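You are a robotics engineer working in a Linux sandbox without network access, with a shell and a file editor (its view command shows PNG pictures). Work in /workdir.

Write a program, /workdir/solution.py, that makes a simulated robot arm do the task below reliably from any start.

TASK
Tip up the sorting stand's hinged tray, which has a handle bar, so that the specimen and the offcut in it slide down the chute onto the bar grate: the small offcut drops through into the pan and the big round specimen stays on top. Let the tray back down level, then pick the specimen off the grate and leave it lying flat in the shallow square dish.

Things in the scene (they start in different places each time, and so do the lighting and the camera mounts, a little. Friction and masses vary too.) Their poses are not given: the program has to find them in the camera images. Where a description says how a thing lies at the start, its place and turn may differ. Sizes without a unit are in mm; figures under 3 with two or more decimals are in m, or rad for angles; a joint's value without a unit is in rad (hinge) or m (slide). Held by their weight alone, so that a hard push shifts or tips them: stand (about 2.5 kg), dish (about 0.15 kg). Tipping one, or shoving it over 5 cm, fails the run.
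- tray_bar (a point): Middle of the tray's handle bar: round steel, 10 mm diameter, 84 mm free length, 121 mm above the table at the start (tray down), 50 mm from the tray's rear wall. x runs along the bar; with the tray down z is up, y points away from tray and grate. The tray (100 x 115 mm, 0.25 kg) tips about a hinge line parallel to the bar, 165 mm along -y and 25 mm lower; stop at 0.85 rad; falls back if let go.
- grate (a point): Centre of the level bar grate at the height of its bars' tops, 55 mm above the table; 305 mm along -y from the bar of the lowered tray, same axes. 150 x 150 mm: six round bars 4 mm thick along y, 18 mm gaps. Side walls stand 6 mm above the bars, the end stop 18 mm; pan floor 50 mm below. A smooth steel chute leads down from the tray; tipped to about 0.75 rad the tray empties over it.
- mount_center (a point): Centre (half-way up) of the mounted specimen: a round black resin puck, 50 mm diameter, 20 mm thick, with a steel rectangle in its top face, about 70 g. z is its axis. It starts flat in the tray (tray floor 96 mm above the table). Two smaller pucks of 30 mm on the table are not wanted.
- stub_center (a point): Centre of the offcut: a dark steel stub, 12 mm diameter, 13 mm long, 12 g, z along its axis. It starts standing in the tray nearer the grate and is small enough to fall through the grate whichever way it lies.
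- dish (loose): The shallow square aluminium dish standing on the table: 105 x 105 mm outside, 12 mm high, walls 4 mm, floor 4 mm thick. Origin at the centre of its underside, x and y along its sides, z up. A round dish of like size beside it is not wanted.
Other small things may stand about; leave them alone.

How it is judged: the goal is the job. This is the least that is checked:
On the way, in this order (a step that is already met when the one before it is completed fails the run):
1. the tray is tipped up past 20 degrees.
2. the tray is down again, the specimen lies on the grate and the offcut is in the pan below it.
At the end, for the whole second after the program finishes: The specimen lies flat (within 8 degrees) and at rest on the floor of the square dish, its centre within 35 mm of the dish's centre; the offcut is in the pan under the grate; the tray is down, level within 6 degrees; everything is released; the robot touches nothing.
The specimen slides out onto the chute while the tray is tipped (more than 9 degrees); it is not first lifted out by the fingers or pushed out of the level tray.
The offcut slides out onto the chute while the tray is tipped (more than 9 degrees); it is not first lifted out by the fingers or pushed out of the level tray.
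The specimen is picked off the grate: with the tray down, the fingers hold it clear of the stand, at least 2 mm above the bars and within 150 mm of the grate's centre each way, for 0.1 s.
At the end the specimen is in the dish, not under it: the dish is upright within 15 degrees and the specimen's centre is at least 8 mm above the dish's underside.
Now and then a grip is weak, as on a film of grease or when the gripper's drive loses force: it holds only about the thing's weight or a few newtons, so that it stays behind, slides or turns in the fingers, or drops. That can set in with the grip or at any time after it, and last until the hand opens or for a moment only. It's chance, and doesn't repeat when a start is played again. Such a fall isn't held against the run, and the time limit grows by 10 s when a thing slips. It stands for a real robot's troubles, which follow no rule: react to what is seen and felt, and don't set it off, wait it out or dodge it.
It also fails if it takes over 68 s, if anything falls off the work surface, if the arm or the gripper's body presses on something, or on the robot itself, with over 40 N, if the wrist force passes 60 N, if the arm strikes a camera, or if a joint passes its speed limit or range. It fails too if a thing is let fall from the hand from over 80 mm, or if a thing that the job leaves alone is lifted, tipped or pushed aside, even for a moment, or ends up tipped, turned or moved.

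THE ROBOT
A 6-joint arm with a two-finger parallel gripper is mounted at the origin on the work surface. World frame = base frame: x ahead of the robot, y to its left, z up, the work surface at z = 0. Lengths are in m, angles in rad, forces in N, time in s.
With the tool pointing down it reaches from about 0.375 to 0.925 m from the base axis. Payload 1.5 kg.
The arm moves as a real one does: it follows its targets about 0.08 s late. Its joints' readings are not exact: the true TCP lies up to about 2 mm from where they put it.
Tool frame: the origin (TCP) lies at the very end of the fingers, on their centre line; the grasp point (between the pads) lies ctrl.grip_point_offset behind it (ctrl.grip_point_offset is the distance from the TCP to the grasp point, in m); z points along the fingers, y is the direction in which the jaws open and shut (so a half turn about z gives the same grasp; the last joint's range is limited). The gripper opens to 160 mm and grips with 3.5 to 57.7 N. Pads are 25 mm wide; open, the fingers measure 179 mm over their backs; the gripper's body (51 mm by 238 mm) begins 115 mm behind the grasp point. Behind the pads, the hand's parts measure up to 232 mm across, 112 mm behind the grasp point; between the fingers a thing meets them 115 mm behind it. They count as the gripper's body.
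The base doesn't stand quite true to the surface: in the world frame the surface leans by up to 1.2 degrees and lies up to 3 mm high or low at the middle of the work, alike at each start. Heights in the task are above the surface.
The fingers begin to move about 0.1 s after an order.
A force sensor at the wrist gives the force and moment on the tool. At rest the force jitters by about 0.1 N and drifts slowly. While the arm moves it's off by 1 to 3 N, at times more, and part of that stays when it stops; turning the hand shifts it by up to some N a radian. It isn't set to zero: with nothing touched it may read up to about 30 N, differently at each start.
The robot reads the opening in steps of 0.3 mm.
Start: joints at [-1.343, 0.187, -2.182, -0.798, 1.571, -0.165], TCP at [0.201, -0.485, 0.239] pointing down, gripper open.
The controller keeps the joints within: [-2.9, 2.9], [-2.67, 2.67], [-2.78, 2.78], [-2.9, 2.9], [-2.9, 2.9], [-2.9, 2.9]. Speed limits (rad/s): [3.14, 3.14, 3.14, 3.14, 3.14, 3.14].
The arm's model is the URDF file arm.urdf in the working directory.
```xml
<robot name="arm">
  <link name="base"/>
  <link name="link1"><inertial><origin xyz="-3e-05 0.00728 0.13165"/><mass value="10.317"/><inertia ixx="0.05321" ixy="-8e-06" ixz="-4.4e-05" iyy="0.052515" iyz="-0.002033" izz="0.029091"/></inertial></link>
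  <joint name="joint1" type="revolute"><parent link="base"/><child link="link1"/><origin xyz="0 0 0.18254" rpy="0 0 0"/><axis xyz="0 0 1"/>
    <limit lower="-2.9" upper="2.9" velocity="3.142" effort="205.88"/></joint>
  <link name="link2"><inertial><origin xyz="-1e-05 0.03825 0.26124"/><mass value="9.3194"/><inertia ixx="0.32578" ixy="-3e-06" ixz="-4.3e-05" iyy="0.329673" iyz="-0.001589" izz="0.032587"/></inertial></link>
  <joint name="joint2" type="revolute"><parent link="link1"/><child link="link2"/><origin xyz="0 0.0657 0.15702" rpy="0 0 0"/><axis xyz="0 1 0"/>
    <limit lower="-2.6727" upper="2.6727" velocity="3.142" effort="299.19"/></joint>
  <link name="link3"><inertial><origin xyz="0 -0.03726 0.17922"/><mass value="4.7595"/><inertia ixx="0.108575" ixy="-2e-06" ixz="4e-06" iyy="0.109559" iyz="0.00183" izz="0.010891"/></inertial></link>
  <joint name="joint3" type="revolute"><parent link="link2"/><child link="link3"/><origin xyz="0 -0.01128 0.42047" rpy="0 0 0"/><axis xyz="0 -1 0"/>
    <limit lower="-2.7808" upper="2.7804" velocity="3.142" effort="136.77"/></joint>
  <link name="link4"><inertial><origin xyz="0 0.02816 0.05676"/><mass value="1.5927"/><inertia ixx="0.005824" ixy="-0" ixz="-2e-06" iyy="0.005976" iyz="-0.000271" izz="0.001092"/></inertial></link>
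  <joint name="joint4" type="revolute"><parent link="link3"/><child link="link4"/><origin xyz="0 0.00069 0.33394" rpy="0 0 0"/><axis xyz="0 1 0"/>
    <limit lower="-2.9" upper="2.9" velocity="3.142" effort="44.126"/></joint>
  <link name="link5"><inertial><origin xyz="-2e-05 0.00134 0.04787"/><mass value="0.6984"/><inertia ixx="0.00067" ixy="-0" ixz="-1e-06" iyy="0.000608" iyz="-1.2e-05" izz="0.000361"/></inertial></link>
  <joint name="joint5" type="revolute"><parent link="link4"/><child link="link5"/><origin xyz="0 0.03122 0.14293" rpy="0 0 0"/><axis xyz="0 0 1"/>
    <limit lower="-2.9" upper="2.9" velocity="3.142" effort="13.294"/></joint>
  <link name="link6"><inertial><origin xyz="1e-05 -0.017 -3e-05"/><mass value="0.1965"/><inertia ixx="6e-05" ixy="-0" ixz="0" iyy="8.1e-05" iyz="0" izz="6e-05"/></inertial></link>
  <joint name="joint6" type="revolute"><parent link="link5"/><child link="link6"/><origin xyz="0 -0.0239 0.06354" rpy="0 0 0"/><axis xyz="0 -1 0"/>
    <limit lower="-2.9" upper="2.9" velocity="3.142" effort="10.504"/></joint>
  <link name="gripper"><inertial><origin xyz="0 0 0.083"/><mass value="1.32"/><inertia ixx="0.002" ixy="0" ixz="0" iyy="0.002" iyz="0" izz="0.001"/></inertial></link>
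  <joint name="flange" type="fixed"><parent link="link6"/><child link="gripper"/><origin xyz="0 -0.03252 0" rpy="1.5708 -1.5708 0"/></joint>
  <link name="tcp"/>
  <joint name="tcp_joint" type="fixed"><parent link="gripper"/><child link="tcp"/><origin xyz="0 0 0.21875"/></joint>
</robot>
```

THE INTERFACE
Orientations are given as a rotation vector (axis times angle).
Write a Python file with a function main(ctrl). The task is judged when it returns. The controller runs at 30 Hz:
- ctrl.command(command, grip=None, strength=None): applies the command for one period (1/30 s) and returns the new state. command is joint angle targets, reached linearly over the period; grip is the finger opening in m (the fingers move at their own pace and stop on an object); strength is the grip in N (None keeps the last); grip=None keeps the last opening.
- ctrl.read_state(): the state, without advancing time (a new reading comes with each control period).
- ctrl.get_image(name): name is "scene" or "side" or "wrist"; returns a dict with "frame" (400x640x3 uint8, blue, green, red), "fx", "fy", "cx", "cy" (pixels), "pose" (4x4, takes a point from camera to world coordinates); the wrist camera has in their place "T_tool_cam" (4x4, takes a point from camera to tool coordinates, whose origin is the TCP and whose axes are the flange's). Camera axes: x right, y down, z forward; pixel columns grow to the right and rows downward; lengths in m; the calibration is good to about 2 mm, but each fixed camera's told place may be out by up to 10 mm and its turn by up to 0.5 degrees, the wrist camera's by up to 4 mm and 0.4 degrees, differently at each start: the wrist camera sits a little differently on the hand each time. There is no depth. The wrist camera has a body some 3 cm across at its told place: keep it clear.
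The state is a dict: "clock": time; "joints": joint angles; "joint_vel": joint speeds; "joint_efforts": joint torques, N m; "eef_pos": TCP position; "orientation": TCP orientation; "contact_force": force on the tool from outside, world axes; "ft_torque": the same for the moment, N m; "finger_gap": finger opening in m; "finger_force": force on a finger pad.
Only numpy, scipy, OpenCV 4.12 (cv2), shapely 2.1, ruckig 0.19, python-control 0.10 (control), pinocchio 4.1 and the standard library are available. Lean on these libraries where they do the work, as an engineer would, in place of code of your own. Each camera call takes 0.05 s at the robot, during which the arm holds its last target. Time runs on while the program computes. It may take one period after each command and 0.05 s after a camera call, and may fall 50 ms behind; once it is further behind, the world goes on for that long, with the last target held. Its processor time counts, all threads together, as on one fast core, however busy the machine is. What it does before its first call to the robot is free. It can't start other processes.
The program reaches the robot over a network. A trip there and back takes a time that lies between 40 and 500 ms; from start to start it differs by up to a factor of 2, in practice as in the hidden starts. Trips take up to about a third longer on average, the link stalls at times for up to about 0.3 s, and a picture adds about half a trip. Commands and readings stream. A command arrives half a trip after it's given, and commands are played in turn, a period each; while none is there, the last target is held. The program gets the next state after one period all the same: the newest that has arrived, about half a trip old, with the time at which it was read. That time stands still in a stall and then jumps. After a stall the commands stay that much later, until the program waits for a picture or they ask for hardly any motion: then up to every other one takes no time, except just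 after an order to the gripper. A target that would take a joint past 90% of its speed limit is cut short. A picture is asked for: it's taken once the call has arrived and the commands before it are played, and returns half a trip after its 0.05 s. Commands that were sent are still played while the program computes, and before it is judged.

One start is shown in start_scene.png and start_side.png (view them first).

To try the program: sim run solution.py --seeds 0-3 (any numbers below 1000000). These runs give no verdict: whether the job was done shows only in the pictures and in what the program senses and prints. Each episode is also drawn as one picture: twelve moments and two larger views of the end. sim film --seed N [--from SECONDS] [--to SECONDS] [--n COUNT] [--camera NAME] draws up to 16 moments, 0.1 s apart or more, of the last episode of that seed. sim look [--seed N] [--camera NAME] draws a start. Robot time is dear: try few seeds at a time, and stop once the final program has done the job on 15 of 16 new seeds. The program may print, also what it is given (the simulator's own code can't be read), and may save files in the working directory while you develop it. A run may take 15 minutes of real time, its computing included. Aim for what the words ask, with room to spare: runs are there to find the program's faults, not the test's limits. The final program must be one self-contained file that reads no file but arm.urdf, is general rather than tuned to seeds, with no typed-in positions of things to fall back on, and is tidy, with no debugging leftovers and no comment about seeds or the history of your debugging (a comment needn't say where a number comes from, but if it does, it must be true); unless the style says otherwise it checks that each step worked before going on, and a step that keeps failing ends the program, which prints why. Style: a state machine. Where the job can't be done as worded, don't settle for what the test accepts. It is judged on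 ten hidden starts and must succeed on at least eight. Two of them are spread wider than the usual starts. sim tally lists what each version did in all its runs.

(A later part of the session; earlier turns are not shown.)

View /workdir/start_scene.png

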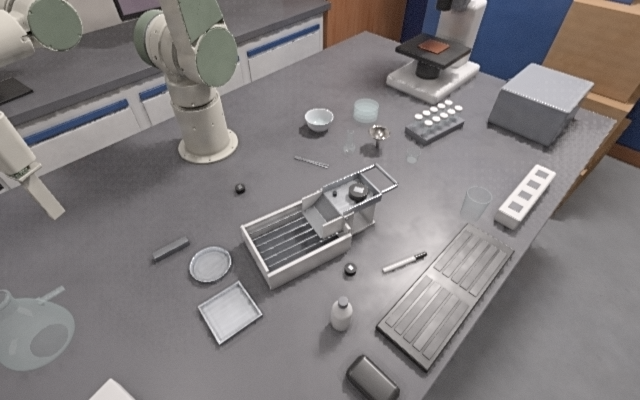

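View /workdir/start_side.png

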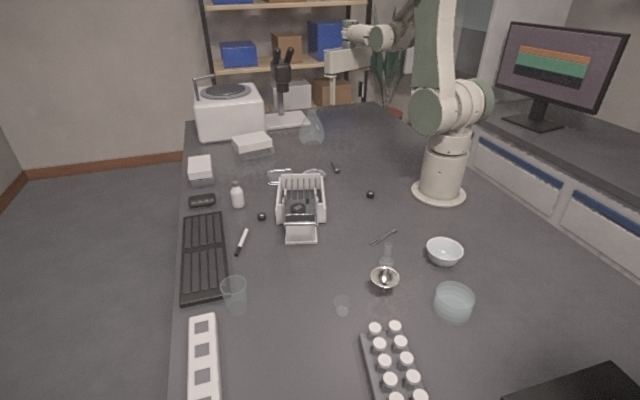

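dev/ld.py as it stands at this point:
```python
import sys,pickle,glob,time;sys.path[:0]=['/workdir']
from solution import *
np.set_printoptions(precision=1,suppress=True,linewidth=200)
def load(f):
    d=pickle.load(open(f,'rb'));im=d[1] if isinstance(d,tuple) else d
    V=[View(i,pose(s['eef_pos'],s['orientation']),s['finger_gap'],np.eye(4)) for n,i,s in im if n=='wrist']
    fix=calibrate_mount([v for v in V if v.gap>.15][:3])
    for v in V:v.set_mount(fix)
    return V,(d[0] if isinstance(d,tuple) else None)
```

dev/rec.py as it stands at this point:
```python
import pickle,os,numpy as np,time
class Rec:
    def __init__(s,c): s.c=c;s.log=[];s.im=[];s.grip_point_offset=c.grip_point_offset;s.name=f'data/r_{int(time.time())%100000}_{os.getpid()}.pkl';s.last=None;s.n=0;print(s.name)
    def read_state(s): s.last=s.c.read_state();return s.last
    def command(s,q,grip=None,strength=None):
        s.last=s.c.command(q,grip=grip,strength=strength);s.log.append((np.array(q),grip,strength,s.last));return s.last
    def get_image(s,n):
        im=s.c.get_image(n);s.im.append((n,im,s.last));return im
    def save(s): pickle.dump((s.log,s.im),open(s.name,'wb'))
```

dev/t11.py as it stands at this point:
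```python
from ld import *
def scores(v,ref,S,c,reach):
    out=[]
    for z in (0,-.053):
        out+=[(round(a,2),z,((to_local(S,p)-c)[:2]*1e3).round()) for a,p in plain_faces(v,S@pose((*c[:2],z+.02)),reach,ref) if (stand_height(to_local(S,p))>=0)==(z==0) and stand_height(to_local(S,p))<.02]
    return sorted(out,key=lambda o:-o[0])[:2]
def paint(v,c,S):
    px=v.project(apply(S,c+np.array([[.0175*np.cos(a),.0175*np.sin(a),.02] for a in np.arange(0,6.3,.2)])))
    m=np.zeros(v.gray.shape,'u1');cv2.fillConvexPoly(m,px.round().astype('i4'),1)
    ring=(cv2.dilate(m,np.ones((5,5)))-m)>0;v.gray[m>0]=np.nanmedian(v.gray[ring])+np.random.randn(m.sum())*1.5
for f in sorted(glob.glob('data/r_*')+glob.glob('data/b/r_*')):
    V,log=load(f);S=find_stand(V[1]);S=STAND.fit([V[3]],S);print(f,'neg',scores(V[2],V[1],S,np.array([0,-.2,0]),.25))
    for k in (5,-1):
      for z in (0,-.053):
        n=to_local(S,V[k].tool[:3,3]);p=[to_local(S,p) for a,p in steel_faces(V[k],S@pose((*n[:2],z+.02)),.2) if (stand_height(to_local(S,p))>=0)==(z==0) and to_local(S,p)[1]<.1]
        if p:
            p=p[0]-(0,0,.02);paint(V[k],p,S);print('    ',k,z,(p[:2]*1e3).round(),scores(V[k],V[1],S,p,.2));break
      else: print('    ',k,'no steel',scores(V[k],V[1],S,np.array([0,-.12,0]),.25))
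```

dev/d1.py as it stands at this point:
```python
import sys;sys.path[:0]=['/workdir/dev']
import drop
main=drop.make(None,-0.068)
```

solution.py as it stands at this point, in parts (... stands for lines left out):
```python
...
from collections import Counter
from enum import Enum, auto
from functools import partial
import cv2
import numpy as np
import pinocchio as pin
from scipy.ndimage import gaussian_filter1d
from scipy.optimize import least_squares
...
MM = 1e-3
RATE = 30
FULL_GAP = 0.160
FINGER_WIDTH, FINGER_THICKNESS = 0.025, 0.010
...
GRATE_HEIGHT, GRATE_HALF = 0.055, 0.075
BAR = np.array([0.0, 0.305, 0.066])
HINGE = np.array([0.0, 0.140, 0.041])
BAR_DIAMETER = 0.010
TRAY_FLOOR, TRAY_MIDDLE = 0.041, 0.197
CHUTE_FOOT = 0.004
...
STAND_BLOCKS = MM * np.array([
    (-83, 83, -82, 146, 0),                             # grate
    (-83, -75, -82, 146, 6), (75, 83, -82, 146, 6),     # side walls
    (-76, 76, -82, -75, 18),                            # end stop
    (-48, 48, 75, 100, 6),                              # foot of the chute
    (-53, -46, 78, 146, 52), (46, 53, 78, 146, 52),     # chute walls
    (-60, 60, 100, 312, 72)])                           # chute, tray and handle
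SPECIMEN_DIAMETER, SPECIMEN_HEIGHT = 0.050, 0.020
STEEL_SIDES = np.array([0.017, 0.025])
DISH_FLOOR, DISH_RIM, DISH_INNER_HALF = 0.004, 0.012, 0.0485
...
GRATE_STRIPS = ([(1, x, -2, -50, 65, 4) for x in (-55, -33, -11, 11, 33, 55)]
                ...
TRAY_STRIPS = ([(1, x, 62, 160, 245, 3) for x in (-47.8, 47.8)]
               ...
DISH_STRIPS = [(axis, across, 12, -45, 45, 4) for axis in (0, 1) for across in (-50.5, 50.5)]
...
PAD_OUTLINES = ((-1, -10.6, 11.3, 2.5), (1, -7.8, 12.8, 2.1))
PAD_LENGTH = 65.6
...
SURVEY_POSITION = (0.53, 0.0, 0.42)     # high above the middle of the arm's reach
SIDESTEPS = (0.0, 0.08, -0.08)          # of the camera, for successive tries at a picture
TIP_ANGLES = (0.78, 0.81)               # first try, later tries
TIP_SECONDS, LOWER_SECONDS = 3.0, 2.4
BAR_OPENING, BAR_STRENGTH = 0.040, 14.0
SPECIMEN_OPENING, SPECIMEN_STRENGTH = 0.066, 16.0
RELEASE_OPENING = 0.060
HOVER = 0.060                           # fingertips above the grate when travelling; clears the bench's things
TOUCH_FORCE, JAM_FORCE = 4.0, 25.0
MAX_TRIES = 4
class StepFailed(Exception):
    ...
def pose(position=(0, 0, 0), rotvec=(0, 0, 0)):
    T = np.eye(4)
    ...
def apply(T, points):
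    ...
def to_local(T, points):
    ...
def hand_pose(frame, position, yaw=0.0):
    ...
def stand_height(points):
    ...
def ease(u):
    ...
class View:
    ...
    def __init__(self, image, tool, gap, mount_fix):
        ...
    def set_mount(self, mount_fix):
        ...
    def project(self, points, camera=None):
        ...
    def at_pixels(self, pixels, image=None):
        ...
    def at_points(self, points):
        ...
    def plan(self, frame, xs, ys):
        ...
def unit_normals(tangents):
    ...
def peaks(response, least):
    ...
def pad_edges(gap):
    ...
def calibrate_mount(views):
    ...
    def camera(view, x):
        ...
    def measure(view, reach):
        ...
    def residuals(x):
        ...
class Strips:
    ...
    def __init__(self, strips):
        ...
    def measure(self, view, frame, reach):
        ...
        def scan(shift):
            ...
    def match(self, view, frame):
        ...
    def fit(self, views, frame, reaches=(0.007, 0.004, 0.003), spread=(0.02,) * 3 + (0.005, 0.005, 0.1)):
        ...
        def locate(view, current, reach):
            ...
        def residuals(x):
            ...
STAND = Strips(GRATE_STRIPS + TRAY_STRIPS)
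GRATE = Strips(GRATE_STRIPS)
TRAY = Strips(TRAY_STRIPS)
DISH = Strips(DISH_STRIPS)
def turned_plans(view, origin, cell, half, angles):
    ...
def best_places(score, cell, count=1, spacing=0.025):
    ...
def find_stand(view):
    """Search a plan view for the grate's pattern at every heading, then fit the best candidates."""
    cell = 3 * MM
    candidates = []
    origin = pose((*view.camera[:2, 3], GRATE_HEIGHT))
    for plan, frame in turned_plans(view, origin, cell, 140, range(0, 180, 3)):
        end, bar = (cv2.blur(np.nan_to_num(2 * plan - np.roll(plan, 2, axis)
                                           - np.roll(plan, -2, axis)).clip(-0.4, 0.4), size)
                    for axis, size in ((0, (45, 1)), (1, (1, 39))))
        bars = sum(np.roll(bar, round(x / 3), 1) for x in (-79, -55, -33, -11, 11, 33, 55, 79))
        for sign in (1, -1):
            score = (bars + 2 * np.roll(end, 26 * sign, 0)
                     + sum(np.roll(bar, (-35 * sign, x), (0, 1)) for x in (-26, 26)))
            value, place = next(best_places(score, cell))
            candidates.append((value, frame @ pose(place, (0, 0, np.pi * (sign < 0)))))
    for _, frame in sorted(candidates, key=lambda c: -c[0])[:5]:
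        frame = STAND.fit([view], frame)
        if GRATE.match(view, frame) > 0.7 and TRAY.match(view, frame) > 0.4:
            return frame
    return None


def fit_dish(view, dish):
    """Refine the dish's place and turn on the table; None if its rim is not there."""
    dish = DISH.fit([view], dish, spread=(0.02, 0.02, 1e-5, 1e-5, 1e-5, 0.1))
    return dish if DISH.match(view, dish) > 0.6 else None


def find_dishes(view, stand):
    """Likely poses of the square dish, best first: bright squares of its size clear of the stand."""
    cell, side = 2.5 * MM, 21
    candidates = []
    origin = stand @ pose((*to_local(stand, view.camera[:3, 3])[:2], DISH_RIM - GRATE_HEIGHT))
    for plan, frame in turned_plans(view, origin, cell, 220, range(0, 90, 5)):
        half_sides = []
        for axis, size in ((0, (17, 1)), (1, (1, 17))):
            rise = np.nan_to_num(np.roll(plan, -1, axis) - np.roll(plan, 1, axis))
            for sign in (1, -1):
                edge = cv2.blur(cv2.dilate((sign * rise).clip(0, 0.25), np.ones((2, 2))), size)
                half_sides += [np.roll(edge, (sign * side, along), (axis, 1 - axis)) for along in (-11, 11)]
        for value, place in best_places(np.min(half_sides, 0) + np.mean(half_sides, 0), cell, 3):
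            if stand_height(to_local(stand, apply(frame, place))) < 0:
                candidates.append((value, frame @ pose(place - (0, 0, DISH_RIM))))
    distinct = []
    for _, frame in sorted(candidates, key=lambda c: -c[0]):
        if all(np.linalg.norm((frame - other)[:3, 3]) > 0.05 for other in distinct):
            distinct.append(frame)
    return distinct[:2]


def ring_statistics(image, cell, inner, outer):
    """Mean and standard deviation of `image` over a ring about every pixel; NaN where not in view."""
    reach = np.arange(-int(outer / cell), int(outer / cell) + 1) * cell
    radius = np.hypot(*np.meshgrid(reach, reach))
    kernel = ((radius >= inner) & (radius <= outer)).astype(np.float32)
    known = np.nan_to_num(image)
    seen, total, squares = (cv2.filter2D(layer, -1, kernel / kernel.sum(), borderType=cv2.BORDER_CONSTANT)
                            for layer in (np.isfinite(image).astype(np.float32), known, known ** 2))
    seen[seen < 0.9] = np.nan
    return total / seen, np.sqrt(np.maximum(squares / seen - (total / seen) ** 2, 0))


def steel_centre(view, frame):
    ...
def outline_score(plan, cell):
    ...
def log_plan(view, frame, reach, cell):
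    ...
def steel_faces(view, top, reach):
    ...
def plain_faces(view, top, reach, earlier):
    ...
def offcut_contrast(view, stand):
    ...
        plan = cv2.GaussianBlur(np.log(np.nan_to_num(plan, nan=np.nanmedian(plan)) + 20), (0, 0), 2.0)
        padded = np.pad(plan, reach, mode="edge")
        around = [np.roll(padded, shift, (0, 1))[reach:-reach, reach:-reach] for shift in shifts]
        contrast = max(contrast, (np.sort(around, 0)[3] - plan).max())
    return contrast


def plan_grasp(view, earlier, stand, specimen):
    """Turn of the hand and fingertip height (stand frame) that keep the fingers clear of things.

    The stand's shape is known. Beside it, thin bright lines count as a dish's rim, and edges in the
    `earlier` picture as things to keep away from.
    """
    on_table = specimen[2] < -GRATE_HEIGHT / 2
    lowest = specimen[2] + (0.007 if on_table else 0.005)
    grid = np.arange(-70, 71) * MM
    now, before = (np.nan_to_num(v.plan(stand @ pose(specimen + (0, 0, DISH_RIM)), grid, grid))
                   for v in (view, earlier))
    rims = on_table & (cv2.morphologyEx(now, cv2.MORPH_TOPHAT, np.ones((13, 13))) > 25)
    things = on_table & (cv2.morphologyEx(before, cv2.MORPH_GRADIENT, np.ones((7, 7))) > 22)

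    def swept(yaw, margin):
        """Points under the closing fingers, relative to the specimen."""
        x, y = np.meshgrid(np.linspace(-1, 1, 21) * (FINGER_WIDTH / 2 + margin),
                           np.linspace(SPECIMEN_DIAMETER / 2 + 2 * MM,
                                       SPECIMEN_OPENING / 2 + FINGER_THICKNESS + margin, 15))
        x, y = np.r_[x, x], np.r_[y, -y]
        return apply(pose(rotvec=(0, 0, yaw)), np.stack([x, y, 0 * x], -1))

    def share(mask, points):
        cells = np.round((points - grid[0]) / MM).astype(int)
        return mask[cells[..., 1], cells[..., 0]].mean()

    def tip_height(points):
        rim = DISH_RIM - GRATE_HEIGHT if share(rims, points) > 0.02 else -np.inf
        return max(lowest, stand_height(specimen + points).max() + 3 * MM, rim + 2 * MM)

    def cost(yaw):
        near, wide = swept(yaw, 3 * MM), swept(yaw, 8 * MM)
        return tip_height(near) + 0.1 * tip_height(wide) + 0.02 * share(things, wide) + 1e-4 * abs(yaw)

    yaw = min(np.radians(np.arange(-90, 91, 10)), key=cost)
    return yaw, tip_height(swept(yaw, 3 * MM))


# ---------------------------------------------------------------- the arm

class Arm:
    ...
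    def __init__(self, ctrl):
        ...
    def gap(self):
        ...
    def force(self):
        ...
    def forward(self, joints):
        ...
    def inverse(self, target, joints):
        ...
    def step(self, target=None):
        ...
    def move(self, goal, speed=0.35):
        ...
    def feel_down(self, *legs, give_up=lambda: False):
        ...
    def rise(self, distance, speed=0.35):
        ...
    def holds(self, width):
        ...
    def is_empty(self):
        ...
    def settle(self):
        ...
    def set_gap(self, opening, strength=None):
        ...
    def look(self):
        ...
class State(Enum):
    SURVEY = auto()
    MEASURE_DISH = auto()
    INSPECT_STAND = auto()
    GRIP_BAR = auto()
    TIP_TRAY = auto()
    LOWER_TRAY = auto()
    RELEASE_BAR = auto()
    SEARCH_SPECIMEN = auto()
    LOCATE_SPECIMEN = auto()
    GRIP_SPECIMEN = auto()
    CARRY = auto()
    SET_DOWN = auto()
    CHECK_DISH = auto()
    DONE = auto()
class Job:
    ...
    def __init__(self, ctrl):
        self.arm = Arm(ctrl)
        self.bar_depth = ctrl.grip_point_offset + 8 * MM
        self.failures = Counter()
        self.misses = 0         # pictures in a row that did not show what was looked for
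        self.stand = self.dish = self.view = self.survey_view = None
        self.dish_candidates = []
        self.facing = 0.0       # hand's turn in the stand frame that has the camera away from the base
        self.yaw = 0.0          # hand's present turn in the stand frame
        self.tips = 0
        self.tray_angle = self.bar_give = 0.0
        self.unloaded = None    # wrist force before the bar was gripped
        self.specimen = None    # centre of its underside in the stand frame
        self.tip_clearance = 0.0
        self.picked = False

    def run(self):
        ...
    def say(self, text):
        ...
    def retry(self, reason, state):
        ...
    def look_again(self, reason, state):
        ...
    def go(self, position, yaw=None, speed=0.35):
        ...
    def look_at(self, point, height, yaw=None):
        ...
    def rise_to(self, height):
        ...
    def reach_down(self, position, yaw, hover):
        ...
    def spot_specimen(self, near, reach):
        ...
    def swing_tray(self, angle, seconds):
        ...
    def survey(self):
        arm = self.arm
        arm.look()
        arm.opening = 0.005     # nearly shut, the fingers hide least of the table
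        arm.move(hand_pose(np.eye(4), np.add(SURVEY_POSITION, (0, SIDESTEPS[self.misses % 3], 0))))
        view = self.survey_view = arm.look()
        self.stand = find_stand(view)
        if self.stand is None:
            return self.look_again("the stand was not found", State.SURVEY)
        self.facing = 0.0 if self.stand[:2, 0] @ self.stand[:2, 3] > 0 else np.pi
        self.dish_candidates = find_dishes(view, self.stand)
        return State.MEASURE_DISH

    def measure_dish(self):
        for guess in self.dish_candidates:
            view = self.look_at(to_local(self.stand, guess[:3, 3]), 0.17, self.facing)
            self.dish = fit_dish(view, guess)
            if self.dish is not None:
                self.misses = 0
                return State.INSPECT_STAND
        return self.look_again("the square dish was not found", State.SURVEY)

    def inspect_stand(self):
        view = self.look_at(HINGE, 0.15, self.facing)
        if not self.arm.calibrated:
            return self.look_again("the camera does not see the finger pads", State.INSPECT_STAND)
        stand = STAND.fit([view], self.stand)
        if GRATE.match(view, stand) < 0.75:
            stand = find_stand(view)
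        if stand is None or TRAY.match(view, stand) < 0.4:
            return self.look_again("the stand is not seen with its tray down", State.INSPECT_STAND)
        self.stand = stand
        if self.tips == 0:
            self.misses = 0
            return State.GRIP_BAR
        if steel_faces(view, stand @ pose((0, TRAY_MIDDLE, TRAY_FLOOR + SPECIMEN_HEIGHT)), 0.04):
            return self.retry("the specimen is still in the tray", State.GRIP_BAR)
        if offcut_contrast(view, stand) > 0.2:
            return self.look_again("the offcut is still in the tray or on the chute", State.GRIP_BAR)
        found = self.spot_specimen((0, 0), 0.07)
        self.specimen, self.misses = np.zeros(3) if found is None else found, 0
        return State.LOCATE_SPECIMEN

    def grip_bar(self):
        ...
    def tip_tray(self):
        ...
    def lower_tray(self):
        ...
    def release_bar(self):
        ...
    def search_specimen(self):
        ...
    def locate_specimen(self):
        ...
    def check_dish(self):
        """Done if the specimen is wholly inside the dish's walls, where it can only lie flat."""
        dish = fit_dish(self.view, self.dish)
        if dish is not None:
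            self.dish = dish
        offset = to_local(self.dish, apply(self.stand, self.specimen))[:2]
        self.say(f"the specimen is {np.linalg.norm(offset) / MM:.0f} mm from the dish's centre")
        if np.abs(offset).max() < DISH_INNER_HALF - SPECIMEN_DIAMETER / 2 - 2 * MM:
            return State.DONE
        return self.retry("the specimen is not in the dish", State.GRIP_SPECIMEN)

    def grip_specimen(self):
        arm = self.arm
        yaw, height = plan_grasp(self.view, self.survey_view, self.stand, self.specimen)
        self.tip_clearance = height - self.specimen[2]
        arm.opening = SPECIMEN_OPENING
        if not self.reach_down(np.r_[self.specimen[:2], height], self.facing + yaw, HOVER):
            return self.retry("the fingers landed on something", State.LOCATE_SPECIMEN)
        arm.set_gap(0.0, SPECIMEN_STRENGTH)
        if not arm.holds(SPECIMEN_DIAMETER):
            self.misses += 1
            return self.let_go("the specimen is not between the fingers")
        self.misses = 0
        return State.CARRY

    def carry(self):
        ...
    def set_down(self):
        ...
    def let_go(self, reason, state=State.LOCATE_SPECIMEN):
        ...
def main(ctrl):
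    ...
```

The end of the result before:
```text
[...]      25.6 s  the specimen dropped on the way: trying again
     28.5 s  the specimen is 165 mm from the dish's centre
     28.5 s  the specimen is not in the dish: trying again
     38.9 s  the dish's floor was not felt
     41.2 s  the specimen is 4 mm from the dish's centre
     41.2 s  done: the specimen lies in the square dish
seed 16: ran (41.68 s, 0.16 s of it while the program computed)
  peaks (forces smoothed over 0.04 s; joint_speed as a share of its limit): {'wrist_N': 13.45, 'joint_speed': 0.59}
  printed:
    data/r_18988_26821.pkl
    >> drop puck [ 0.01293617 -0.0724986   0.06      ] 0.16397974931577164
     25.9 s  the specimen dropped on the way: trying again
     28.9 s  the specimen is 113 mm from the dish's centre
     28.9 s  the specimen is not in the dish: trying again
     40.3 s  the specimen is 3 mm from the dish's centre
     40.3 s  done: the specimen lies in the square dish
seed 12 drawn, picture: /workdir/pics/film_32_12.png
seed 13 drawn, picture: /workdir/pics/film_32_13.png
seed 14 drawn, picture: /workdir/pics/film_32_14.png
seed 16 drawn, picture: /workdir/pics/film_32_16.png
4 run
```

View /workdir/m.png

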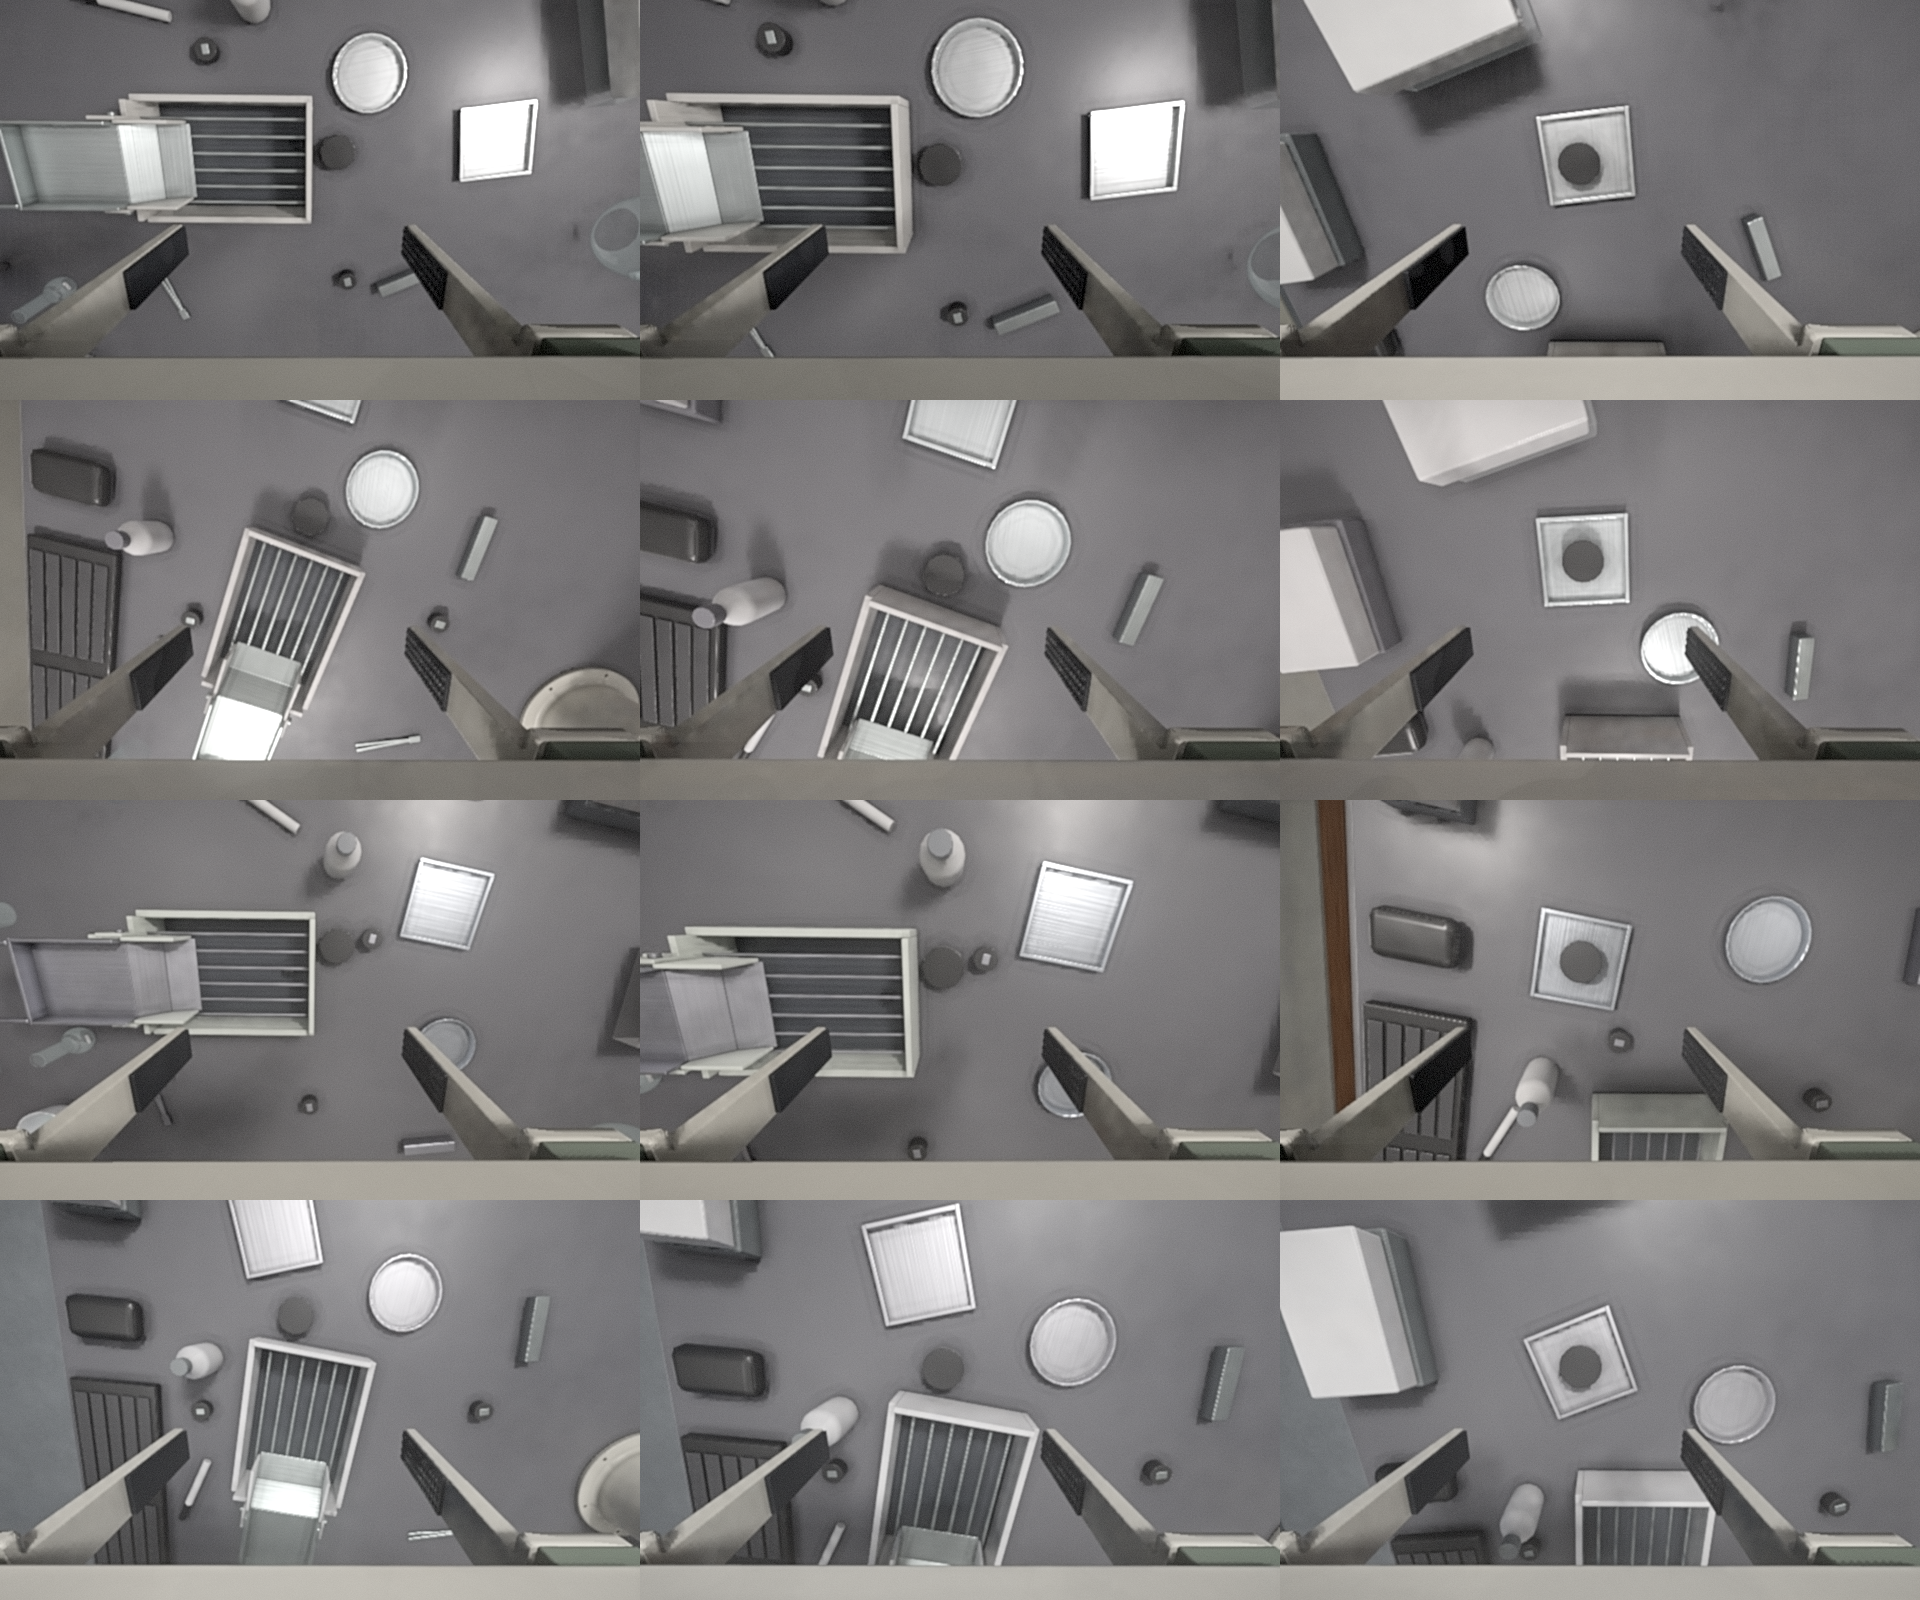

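```bash
cd /workdir; cat > dev/t12.py <<'E'
from ld import *
for f in sorted(glob.glob('data/r_*')+glob.glob('data/b/r_*')):
    V,log=load(f);S0=find_stand(V[1]);S1=STAND.fit([V[3]],S0);S=STAND.fit([V[4]],S1)
    P=np.array([l[3]['eef_pos'] for l in log]);F=np.array([l[3]['contact_force'] for l in log]);G=np.array([l[3]['finger_gap'] for l in log]);ff=np.array([l[3]['finger_force'] for l in log])
    h=np.where((abs(G-.05)<.003)&(ff>8))[0]
    if len(h)==0: continue
    k=h[np.r_[0,np.where(np.diff(h)>15)[0]+1][-1]];e=h[-1]
    t=[i for i in range(e-70,e) if F[i,2]-F[e-70,2]>2.5 and P[i,2]<.03]
    print(f[-15:],'tilt',(S1[:2,2]*573).round(),(S[:2,2]*573).round(),'moved',to_local(S1,S[:3,3])*1e3,'grip',to_local(S,P[k+3])*1e3,'touch',(to_local(S,P[t[0]])*1e3,round(P[t[0],2]*1e3,1),round(P[k+3,2]*1e3,1),round(F[t,2].max()-F[e-70,2])) if t else None,'low',round(P[k:e,2].min()*1e3,1))
E
python dev/t12.py | sed 's/array//g;s/np.float64//g'
```

```text
17871_12041.pkl tilt [ 2. -4.] [ 2. -5.] moved [-0.8  1.5  0.1] grip [-0.4 -5.3  6. ] touch (([  48.6, -240.5,  -43.8]), (2.9), (54.7), 11) low 2.9
17872_12040.pkl tilt [-0.  0.] [-0. -0.] moved [0.3 1.8 1.2] grip [  1.8 -14.3   4.6] touch (([  55.1, -185.5,  -47.1]), (3.2), (54.9), 10) low 3.1
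17872_12043.pkl tilt [ 1. -4.] [ 2. -5.] moved [-0.7  0.9 -0.3] grip [ 16.9 -16.    6.5] touch (([  59.2, -185.3,  -43.7]), (3.3), (55.0), 11) low 3.2
17872_12048.pkl tilt [ 4. -1.] [ 4. -2.] moved [0.4 0.2 1. ] grip [ -3.6 -14.1   4.6] touch (([  -5.4, -179.3,  -46.3]), (3.1), (54.3), 12) low 3.0
18043_15843.pkl tilt [-0. -1.] [ 0. -2.] moved [-2.   1.7 -2.7] grip [-31.3 -35.5  10.1] touch (([-153.9, -337.1,  -39.8]), (8.1), (59.3), 15) low 8.0
18044_15842.pkl tilt [ 2. -5.] [ 2. -5.] moved [-0.5  0.3 -0.6] grip [ 21.3 -41.3   6.2] touch (([  40.5, -316.8,  -19.3]), (25.8), (54.1), 11) low 4.9
18250_18172.pkl tilt [ 1. -4.] [ 1. -6.] moved [-0.3 -0.5 -0.4] grip [ -8.8 -22.4   7.2] touch None low 54.8
18250_18173.pkl tilt [-1. -1.] [-2. -1.] moved [-0.4 -0.1 -0.4] grip [ -0.1 -24.6   6.3] touch None low 55.5
18463_20265.pkl tilt [ 1. -4.] [ 1. -4.] moved [ 0.2 -0.8  0.1] grip [ -1.1 -12.3   5.9] touch None low 54.5
18463_20267.pkl tilt [ 1. -1.] [ 1. -1.] moved [0.4 0.6 0.6] grip [-12.7 -34.6   4.7] touch None low 54.5
18464_20269.pkl tilt [ 3. -2.] [ 4. -3.] moved [-0.  -0.4 -0.1] grip [  1.  -15.3   6.1] touch None low 55.3
18584_23589.pkl tilt [ 3. -5.] [ 3. -6.] moved [-0.2 -0.5 -0.5] grip [ 139.  -247.5  -44.9] touch (([ 180. , -308. ,  -41.2]), (3.6), (0.8), 7) low 0.7
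18584_23591.pkl tilt [-0.  1.] [-0.  1.] moved [ 0.5 -0.4  0.6] grip [ -62.5 -155.7  -45.5] touch (([ -88.1, -229.1,  -42.1]), (7.7), (4.3), 8) low 4.1
18988_26814.pkl tilt [ 1. -3.] [ 1. -4.] moved [ 0.2 -0.9  0. ] grip [  11.5 -120.4  -45.3] touch (([  35.8, -346.2,  -40.6]), (5.8), (2.6), 11) low 2.6
18988_26815.pkl tilt [ 1. -1.] [ 1. -1.] moved [-0.3 -0.1 -0.4] grip [  13.5 -122.4  -45.4] touch (([  55.5, -303.6,  -41.9]), (6.1), (3.1), 10) low 3.1
18988_26820.pkl tilt [ 3. -2.] [ 4. -3.] moved [-0.  -0.4 -0.1] grip [  36.4 -110.7  -45. ] touch (([  96.1, -264.1,  -47.7]), (-0.8), (3.4), 4) low -0.8
18988_26821.pkl tilt [ 2. -7.] [ 2. -8.] moved [-0.6  0.3  0.1] grip [  34.1 -120.4  -45.2] touch (([  77.9, -224.9,  -40.3]), (4.3), (1.0), 10) low 1.0
```

```bash
cd /workdir; cat > dev/t13.py <<'E'
from ld import *
r=[]
for f in sorted(glob.glob('data/r_*')+glob.glob('data/b/r_*')+glob.glob('data/a/r_*')):
    V,log=load(f);S=STAND.fit([V[4]],find_stand(V[1]))
    D=find_dishes(V[1],S);print(f[-15:],[(round(DISH.match(V[1],DISH.fit([V[1]],d,spread=(0.02, 0.02, 1e-5, 1e-5, 1e-5, 0.1))),2),(d[:2,3]*1e3).round()) for d in D],round(offcut_contrast(V[4],S),2))
    if '18988' in f or '18584' in f or '18250' in f:
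        g=np.arange(-.085,.085,.0004);p=np.nan_to_num(V[min(7,len(V)-1) if '18988' in f else 6].plan(S@pose((0,0,-.044)),g,g));r.append(((p-25)*3).clip(0,255))
cv2.imwrite('m.png',np.vstack([np.hstack(r[:4]),np.hstack(r[4:8])]).astype('u1'))
E
python dev/t13.py | sed 's/array//g;s/np.float64//g'
```

View /workdir/m.png

```text
_17394_8369.pkl [((1.0), ([ 585., -376.]))] 0.03
_17394_8370.pkl [((1.0), ([ 456., -208.]))] 0.04
_17394_8375.pkl [((1.0), ([ 529., -216.]))] 0.02
_17394_8376.pkl [((1.0), ([ 622., -314.]))] 0.06
17871_12041.pkl [((1.0), ([ 514., -311.]))] 0.03
17872_12040.pkl [((1.0), ([ 559., -189.]))] 0.08
17872_12043.pkl [((1.0), ([ 538., -193.]))] 0.05
17872_12048.pkl [((1.0), ([ 520., -230.]))] 0.05
18043_15843.pkl [((0.58), ([412., 469.]))] 0.54
18044_15842.pkl [((1.0), ([ 559., -378.]))] 0.74
18250_18172.pkl [((1.0), ([ 537., -297.]))] 0.03
18250_18173.pkl [((1.0), ([ 676., -175.]))] 0.06
18463_20265.pkl [((0.94), ([ 507., -397.]))] 0.02
18463_20267.pkl [((1.0), ([ 564., -392.]))] 0.05
18464_20269.pkl [((1.0), ([ 677., -195.]))] 0.02
18584_23589.pkl [((1.0), ([ 546., -356.])), ((0.41), ([483., 296.]))] 0.01
18584_23591.pkl [((1.0), ([ 449., -310.]))] 0.07
18585_23590.pkl [((1.0), ([ 639., -322.]))] 0.04
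18988_26814.pkl [((0.92), ([ 507., -396.]))] 0.02
18988_26815.pkl [((1.0), ([ 565., -395.]))] 0.04
18988_26820.pkl [((1.0), ([ 677., -195.]))] 0.02
18988_26821.pkl [((1.0), ([ 640., -322.]))] 0.04
```

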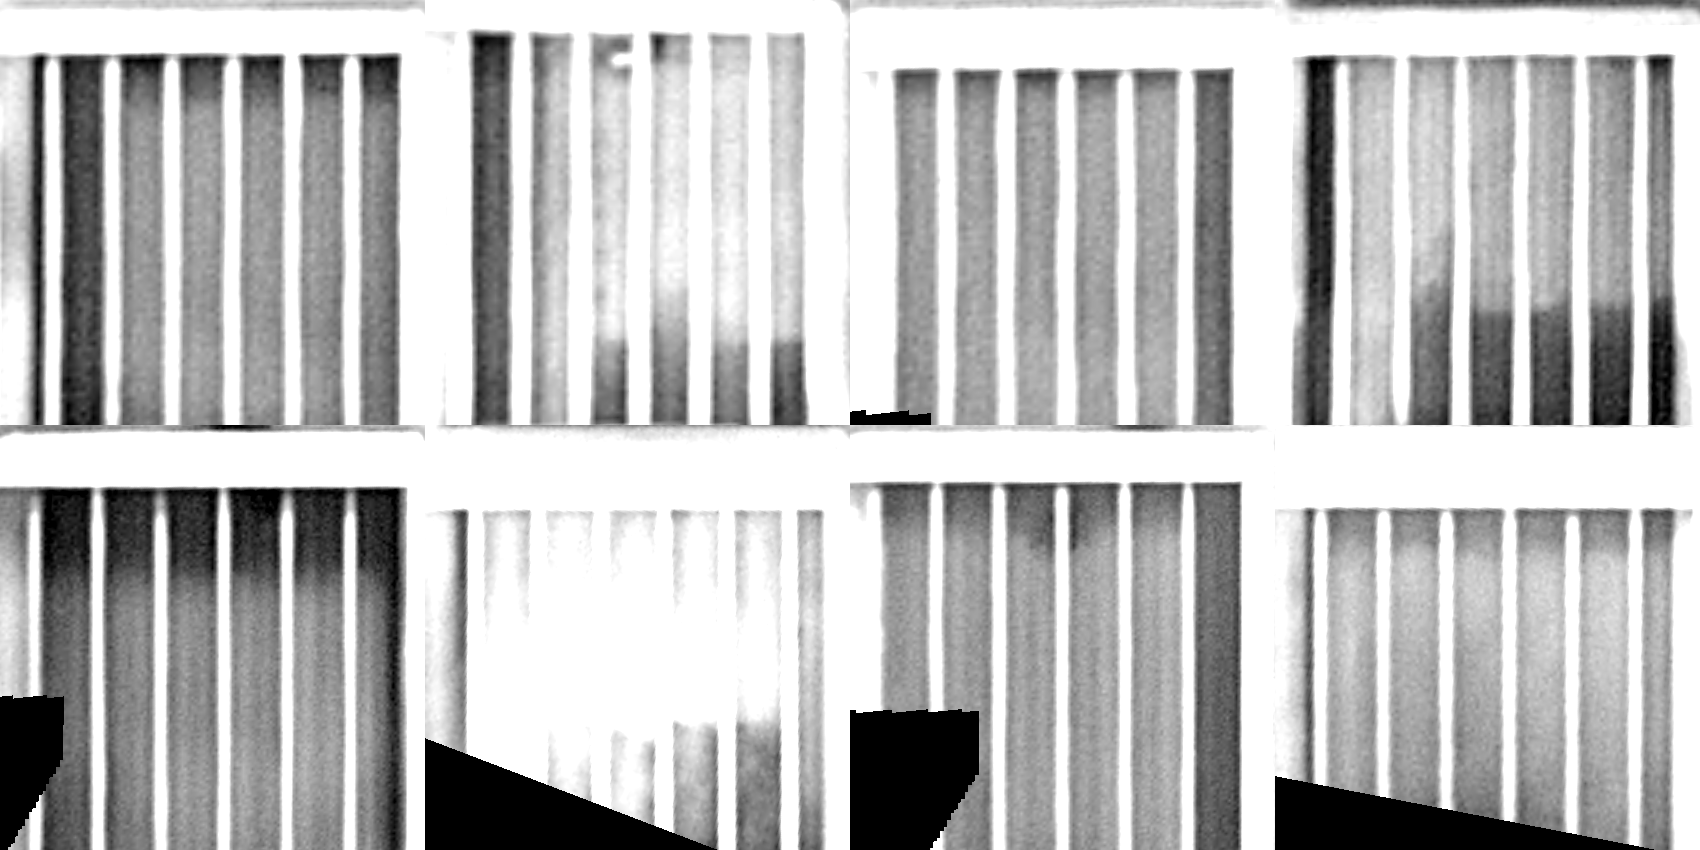

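```bash
cd /workdir; python - <<'E'
s=open('solution.py').read()
def rep(a,b,n=1):
    global s
    assert s.count(a)==n,(a,s.count(a))
    s=s.replace(a,b)
def between(a,b,new):
    global s
    i=s.index(a);j=s.index(b,i);s=s[:i]+new+s[j:]
rep('''def fit_dish(view, dish):
    """Refine the dish's place and turn on the table; None if its rim is not there."""''','''def fit_dish(view, dish, least_match=0.7):
    """Refine the dish's place and turn on the table; None if its rim is not there."""''')
rep("DISH.match(view, dish) > 0.6","DISH.match(view, dish) > least_match")
rep('''def find_dishes(view, stand):
    """Likely poses of the square dish, best first: bright squares of its size clear of the stand."""''','''def find_dish(view, stand):
    """Search a plan view for a bright square of the dish's size clear of the stand; None if there is none."""''')
between("    distinct = []","def ring_statistics",'''    for _, frame in sorted(candidates, key=lambda c: -c[0])[:8]:
        dish = fit_dish(view, frame)
        if dish is not None:
            return dish
    return None


''')
rep('''then fit the best candidates."""''','''then fit it; None if it is not there."""''')
rep("np.mean(half_sides, 0), cell, 3)","np.mean(half_sides, 0), cell, 4)")
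rep("        self.dish_candidates = []\n","")
rep('''        self.dish_candidates = find_dishes(view, self.stand)
''','''        self.dish = find_dish(view, self.stand)
        if self.dish is None:
            return self.look_again("the square dish was not found", State.SURVEY)
        self.misses = 0
''')
between("    def measure_dish","    def inspect_stand",'''    def measure_dish(self):
        dish = fit_dish(self.look_at(to_local(self.stand, self.dish[:3, 3]), 0.17, self.facing), self.dish)
        if dish is None:
            return self.look_again("the square dish is not seen from close by", State.MEASURE_DISH)
        self.dish, self.misses = dish, 0
        return State.INSPECT_STAND

''')
rep("dish = fit_dish(self.view, self.dish)","dish = fit_dish(self.view, self.dish, least_match=0.55)")
rep("def plan_grasp(view, earlier, stand, specimen):","def plan_grasp(view, earlier, stand, specimen, present_yaw):")
rep("1e-4 * abs(yaw)","1e-4 * abs(yaw - present_yaw)")
rep("        return tip_height(near) + 0.1 * tip_height(wide) + 0.02 * share(things, wide) + 1e-4 * abs(yaw - present_yaw)","        return (tip_height(near) + 0.1 * tip_height(wide) + 0.02 * share(things, wide)\n                + 1e-4 * abs(yaw - present_yaw))")
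rep("np.arange(-90, 91, 10)","np.arange(-85, 86, 5)")
rep("self.stand, self.specimen)\n        self.tip_c","self.stand, self.specimen, self.yaw - self.facing)\n        self.tip_c")
open('solution.py','w').write(s)
E
cat > dev/pan.py <<'E'
import sys;sys.path[:0]=['/workdir','/workdir/dev']
import solution,numpy as np,cv2,os
from rec import Rec
def main(ctrl):
    c=Rec(ctrl);job=solution.Job(c);job.run();r=[]
    job.go((-.05,-.01,.1),job.facing)
    for p in((-.06,-.02,.03),(-.03,-.0,.03)):
        job.arm.opening=.02;job.go((*p[:2],.08));job.go(p);v=job.arm.look();g=np.arange(-.085,.085,.0004)
        a=np.nan_to_num(v.plan(job.stand@solution.pose((0,0,-.044)),g,g));m=np.median(a[100:300,100:300]);r.append(((a-m)*3.5+120).clip(0,255))
    cv2.imwrite(c.name[:-4]+'.png',np.vstack(r).astype('u1'));c.save()
E
mv data/r_* data/b; sim run dev/pan.py --seeds 9,18-22 | grep -v -E ' s  [A-Z_]+$'; python -c "
import cv2,glob,numpy as np
cv2.imwrite('m.png',np.hstack([cv2.imread(f) for f in sorted(glob.glob('data/r_*.png'))]))"
```

View /workdir/m.png

```text
seed 9: ran (38.0 s, 0.23 s of it while the program computed)
  peaks (forces smoothed over 0.04 s; joint_speed as a share of its limit): {'wrist_N': 13.36, 'joint_speed': 0.58}
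  printed:
    data/r_19233_30374.pkl
     32.1 s  the specimen is 3 mm from the dish's centre
     32.1 s  done: the specimen lies in the square dish
seed 18: ran (36.21 s, 0.19 s of it while the program computed)
  peaks (forces smoothed over 0.04 s; joint_speed as a share of its limit): {'wrist_N': 9.44, 'joint_speed': 0.59}
  printed:
    data/r_19233_30376.pkl
     30.6 s  the specimen is 2 mm from the dish's centre
     30.6 s  done: the specimen lies in the square dish
seed 19: ran (35.2 s, 0.22 s of it while the program computed)
  peaks (forces smoothed over 0.04 s; joint_speed as a share of its limit): {'wrist_N': 14.83, 'joint_speed': 0.46}
  printed:
    data/r_19233_30375.pkl
     29.9 s  the specimen is 1 mm from the dish's centre
     29.9 s  done: the specimen lies in the square dish
seed 20: ran (38.45 s, 0.28 s of it while the program computed)
  peaks (forces smoothed over 0.04 s; joint_speed as a share of its limit): {'wrist_N': 10.51, 'joint_speed': 0.59}
  printed:
    data/r_19233_30378.pkl
     32.4 s  the specimen is 2 mm from the dish's centre
     32.4 s  done: the specimen lies in the square dish
seed 21: ran (36.42 s, 0.23 s of it while the program computed)
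  peaks (forces smoothed over 0.04 s; joint_speed as a share of its limit): {'wrist_N': 9.59, 'joint_speed': 0.58}
  printed:
    data/r_19293_31860.pkl
     30.9 s  the specimen is 3 mm from the dish's centre
     30.9 s  done: the specimen lies in the square dish
seed 22: ran (38.26 s, 0.17 s of it while the program computed)
  peaks (forces smoothed over 0.04 s; joint_speed as a share of its limit): {'wrist_N': 11.23, 'joint_speed': 0.58}
  printed:
    data/r_19297_31961.pkl
     32.5 s  the specimen is 4 mm from the dish's centre
     32.5 s  done: the specimen lies in the square dish
seed 9 drawn, picture: /workdir/pics/film_38_9.png
seed 18 drawn, picture: /workdir/pics/film_38_18.png
seed 19 drawn, picture: /workdir/pics/film_38_19.png
seed 20 drawn, picture: /workdir/pics/film_38_20.png
seed 21 drawn, picture: /workdir/pics/film_38_21.png
seed 22 drawn, picture: /workdir/pics/film_38_22.png
6 run
```

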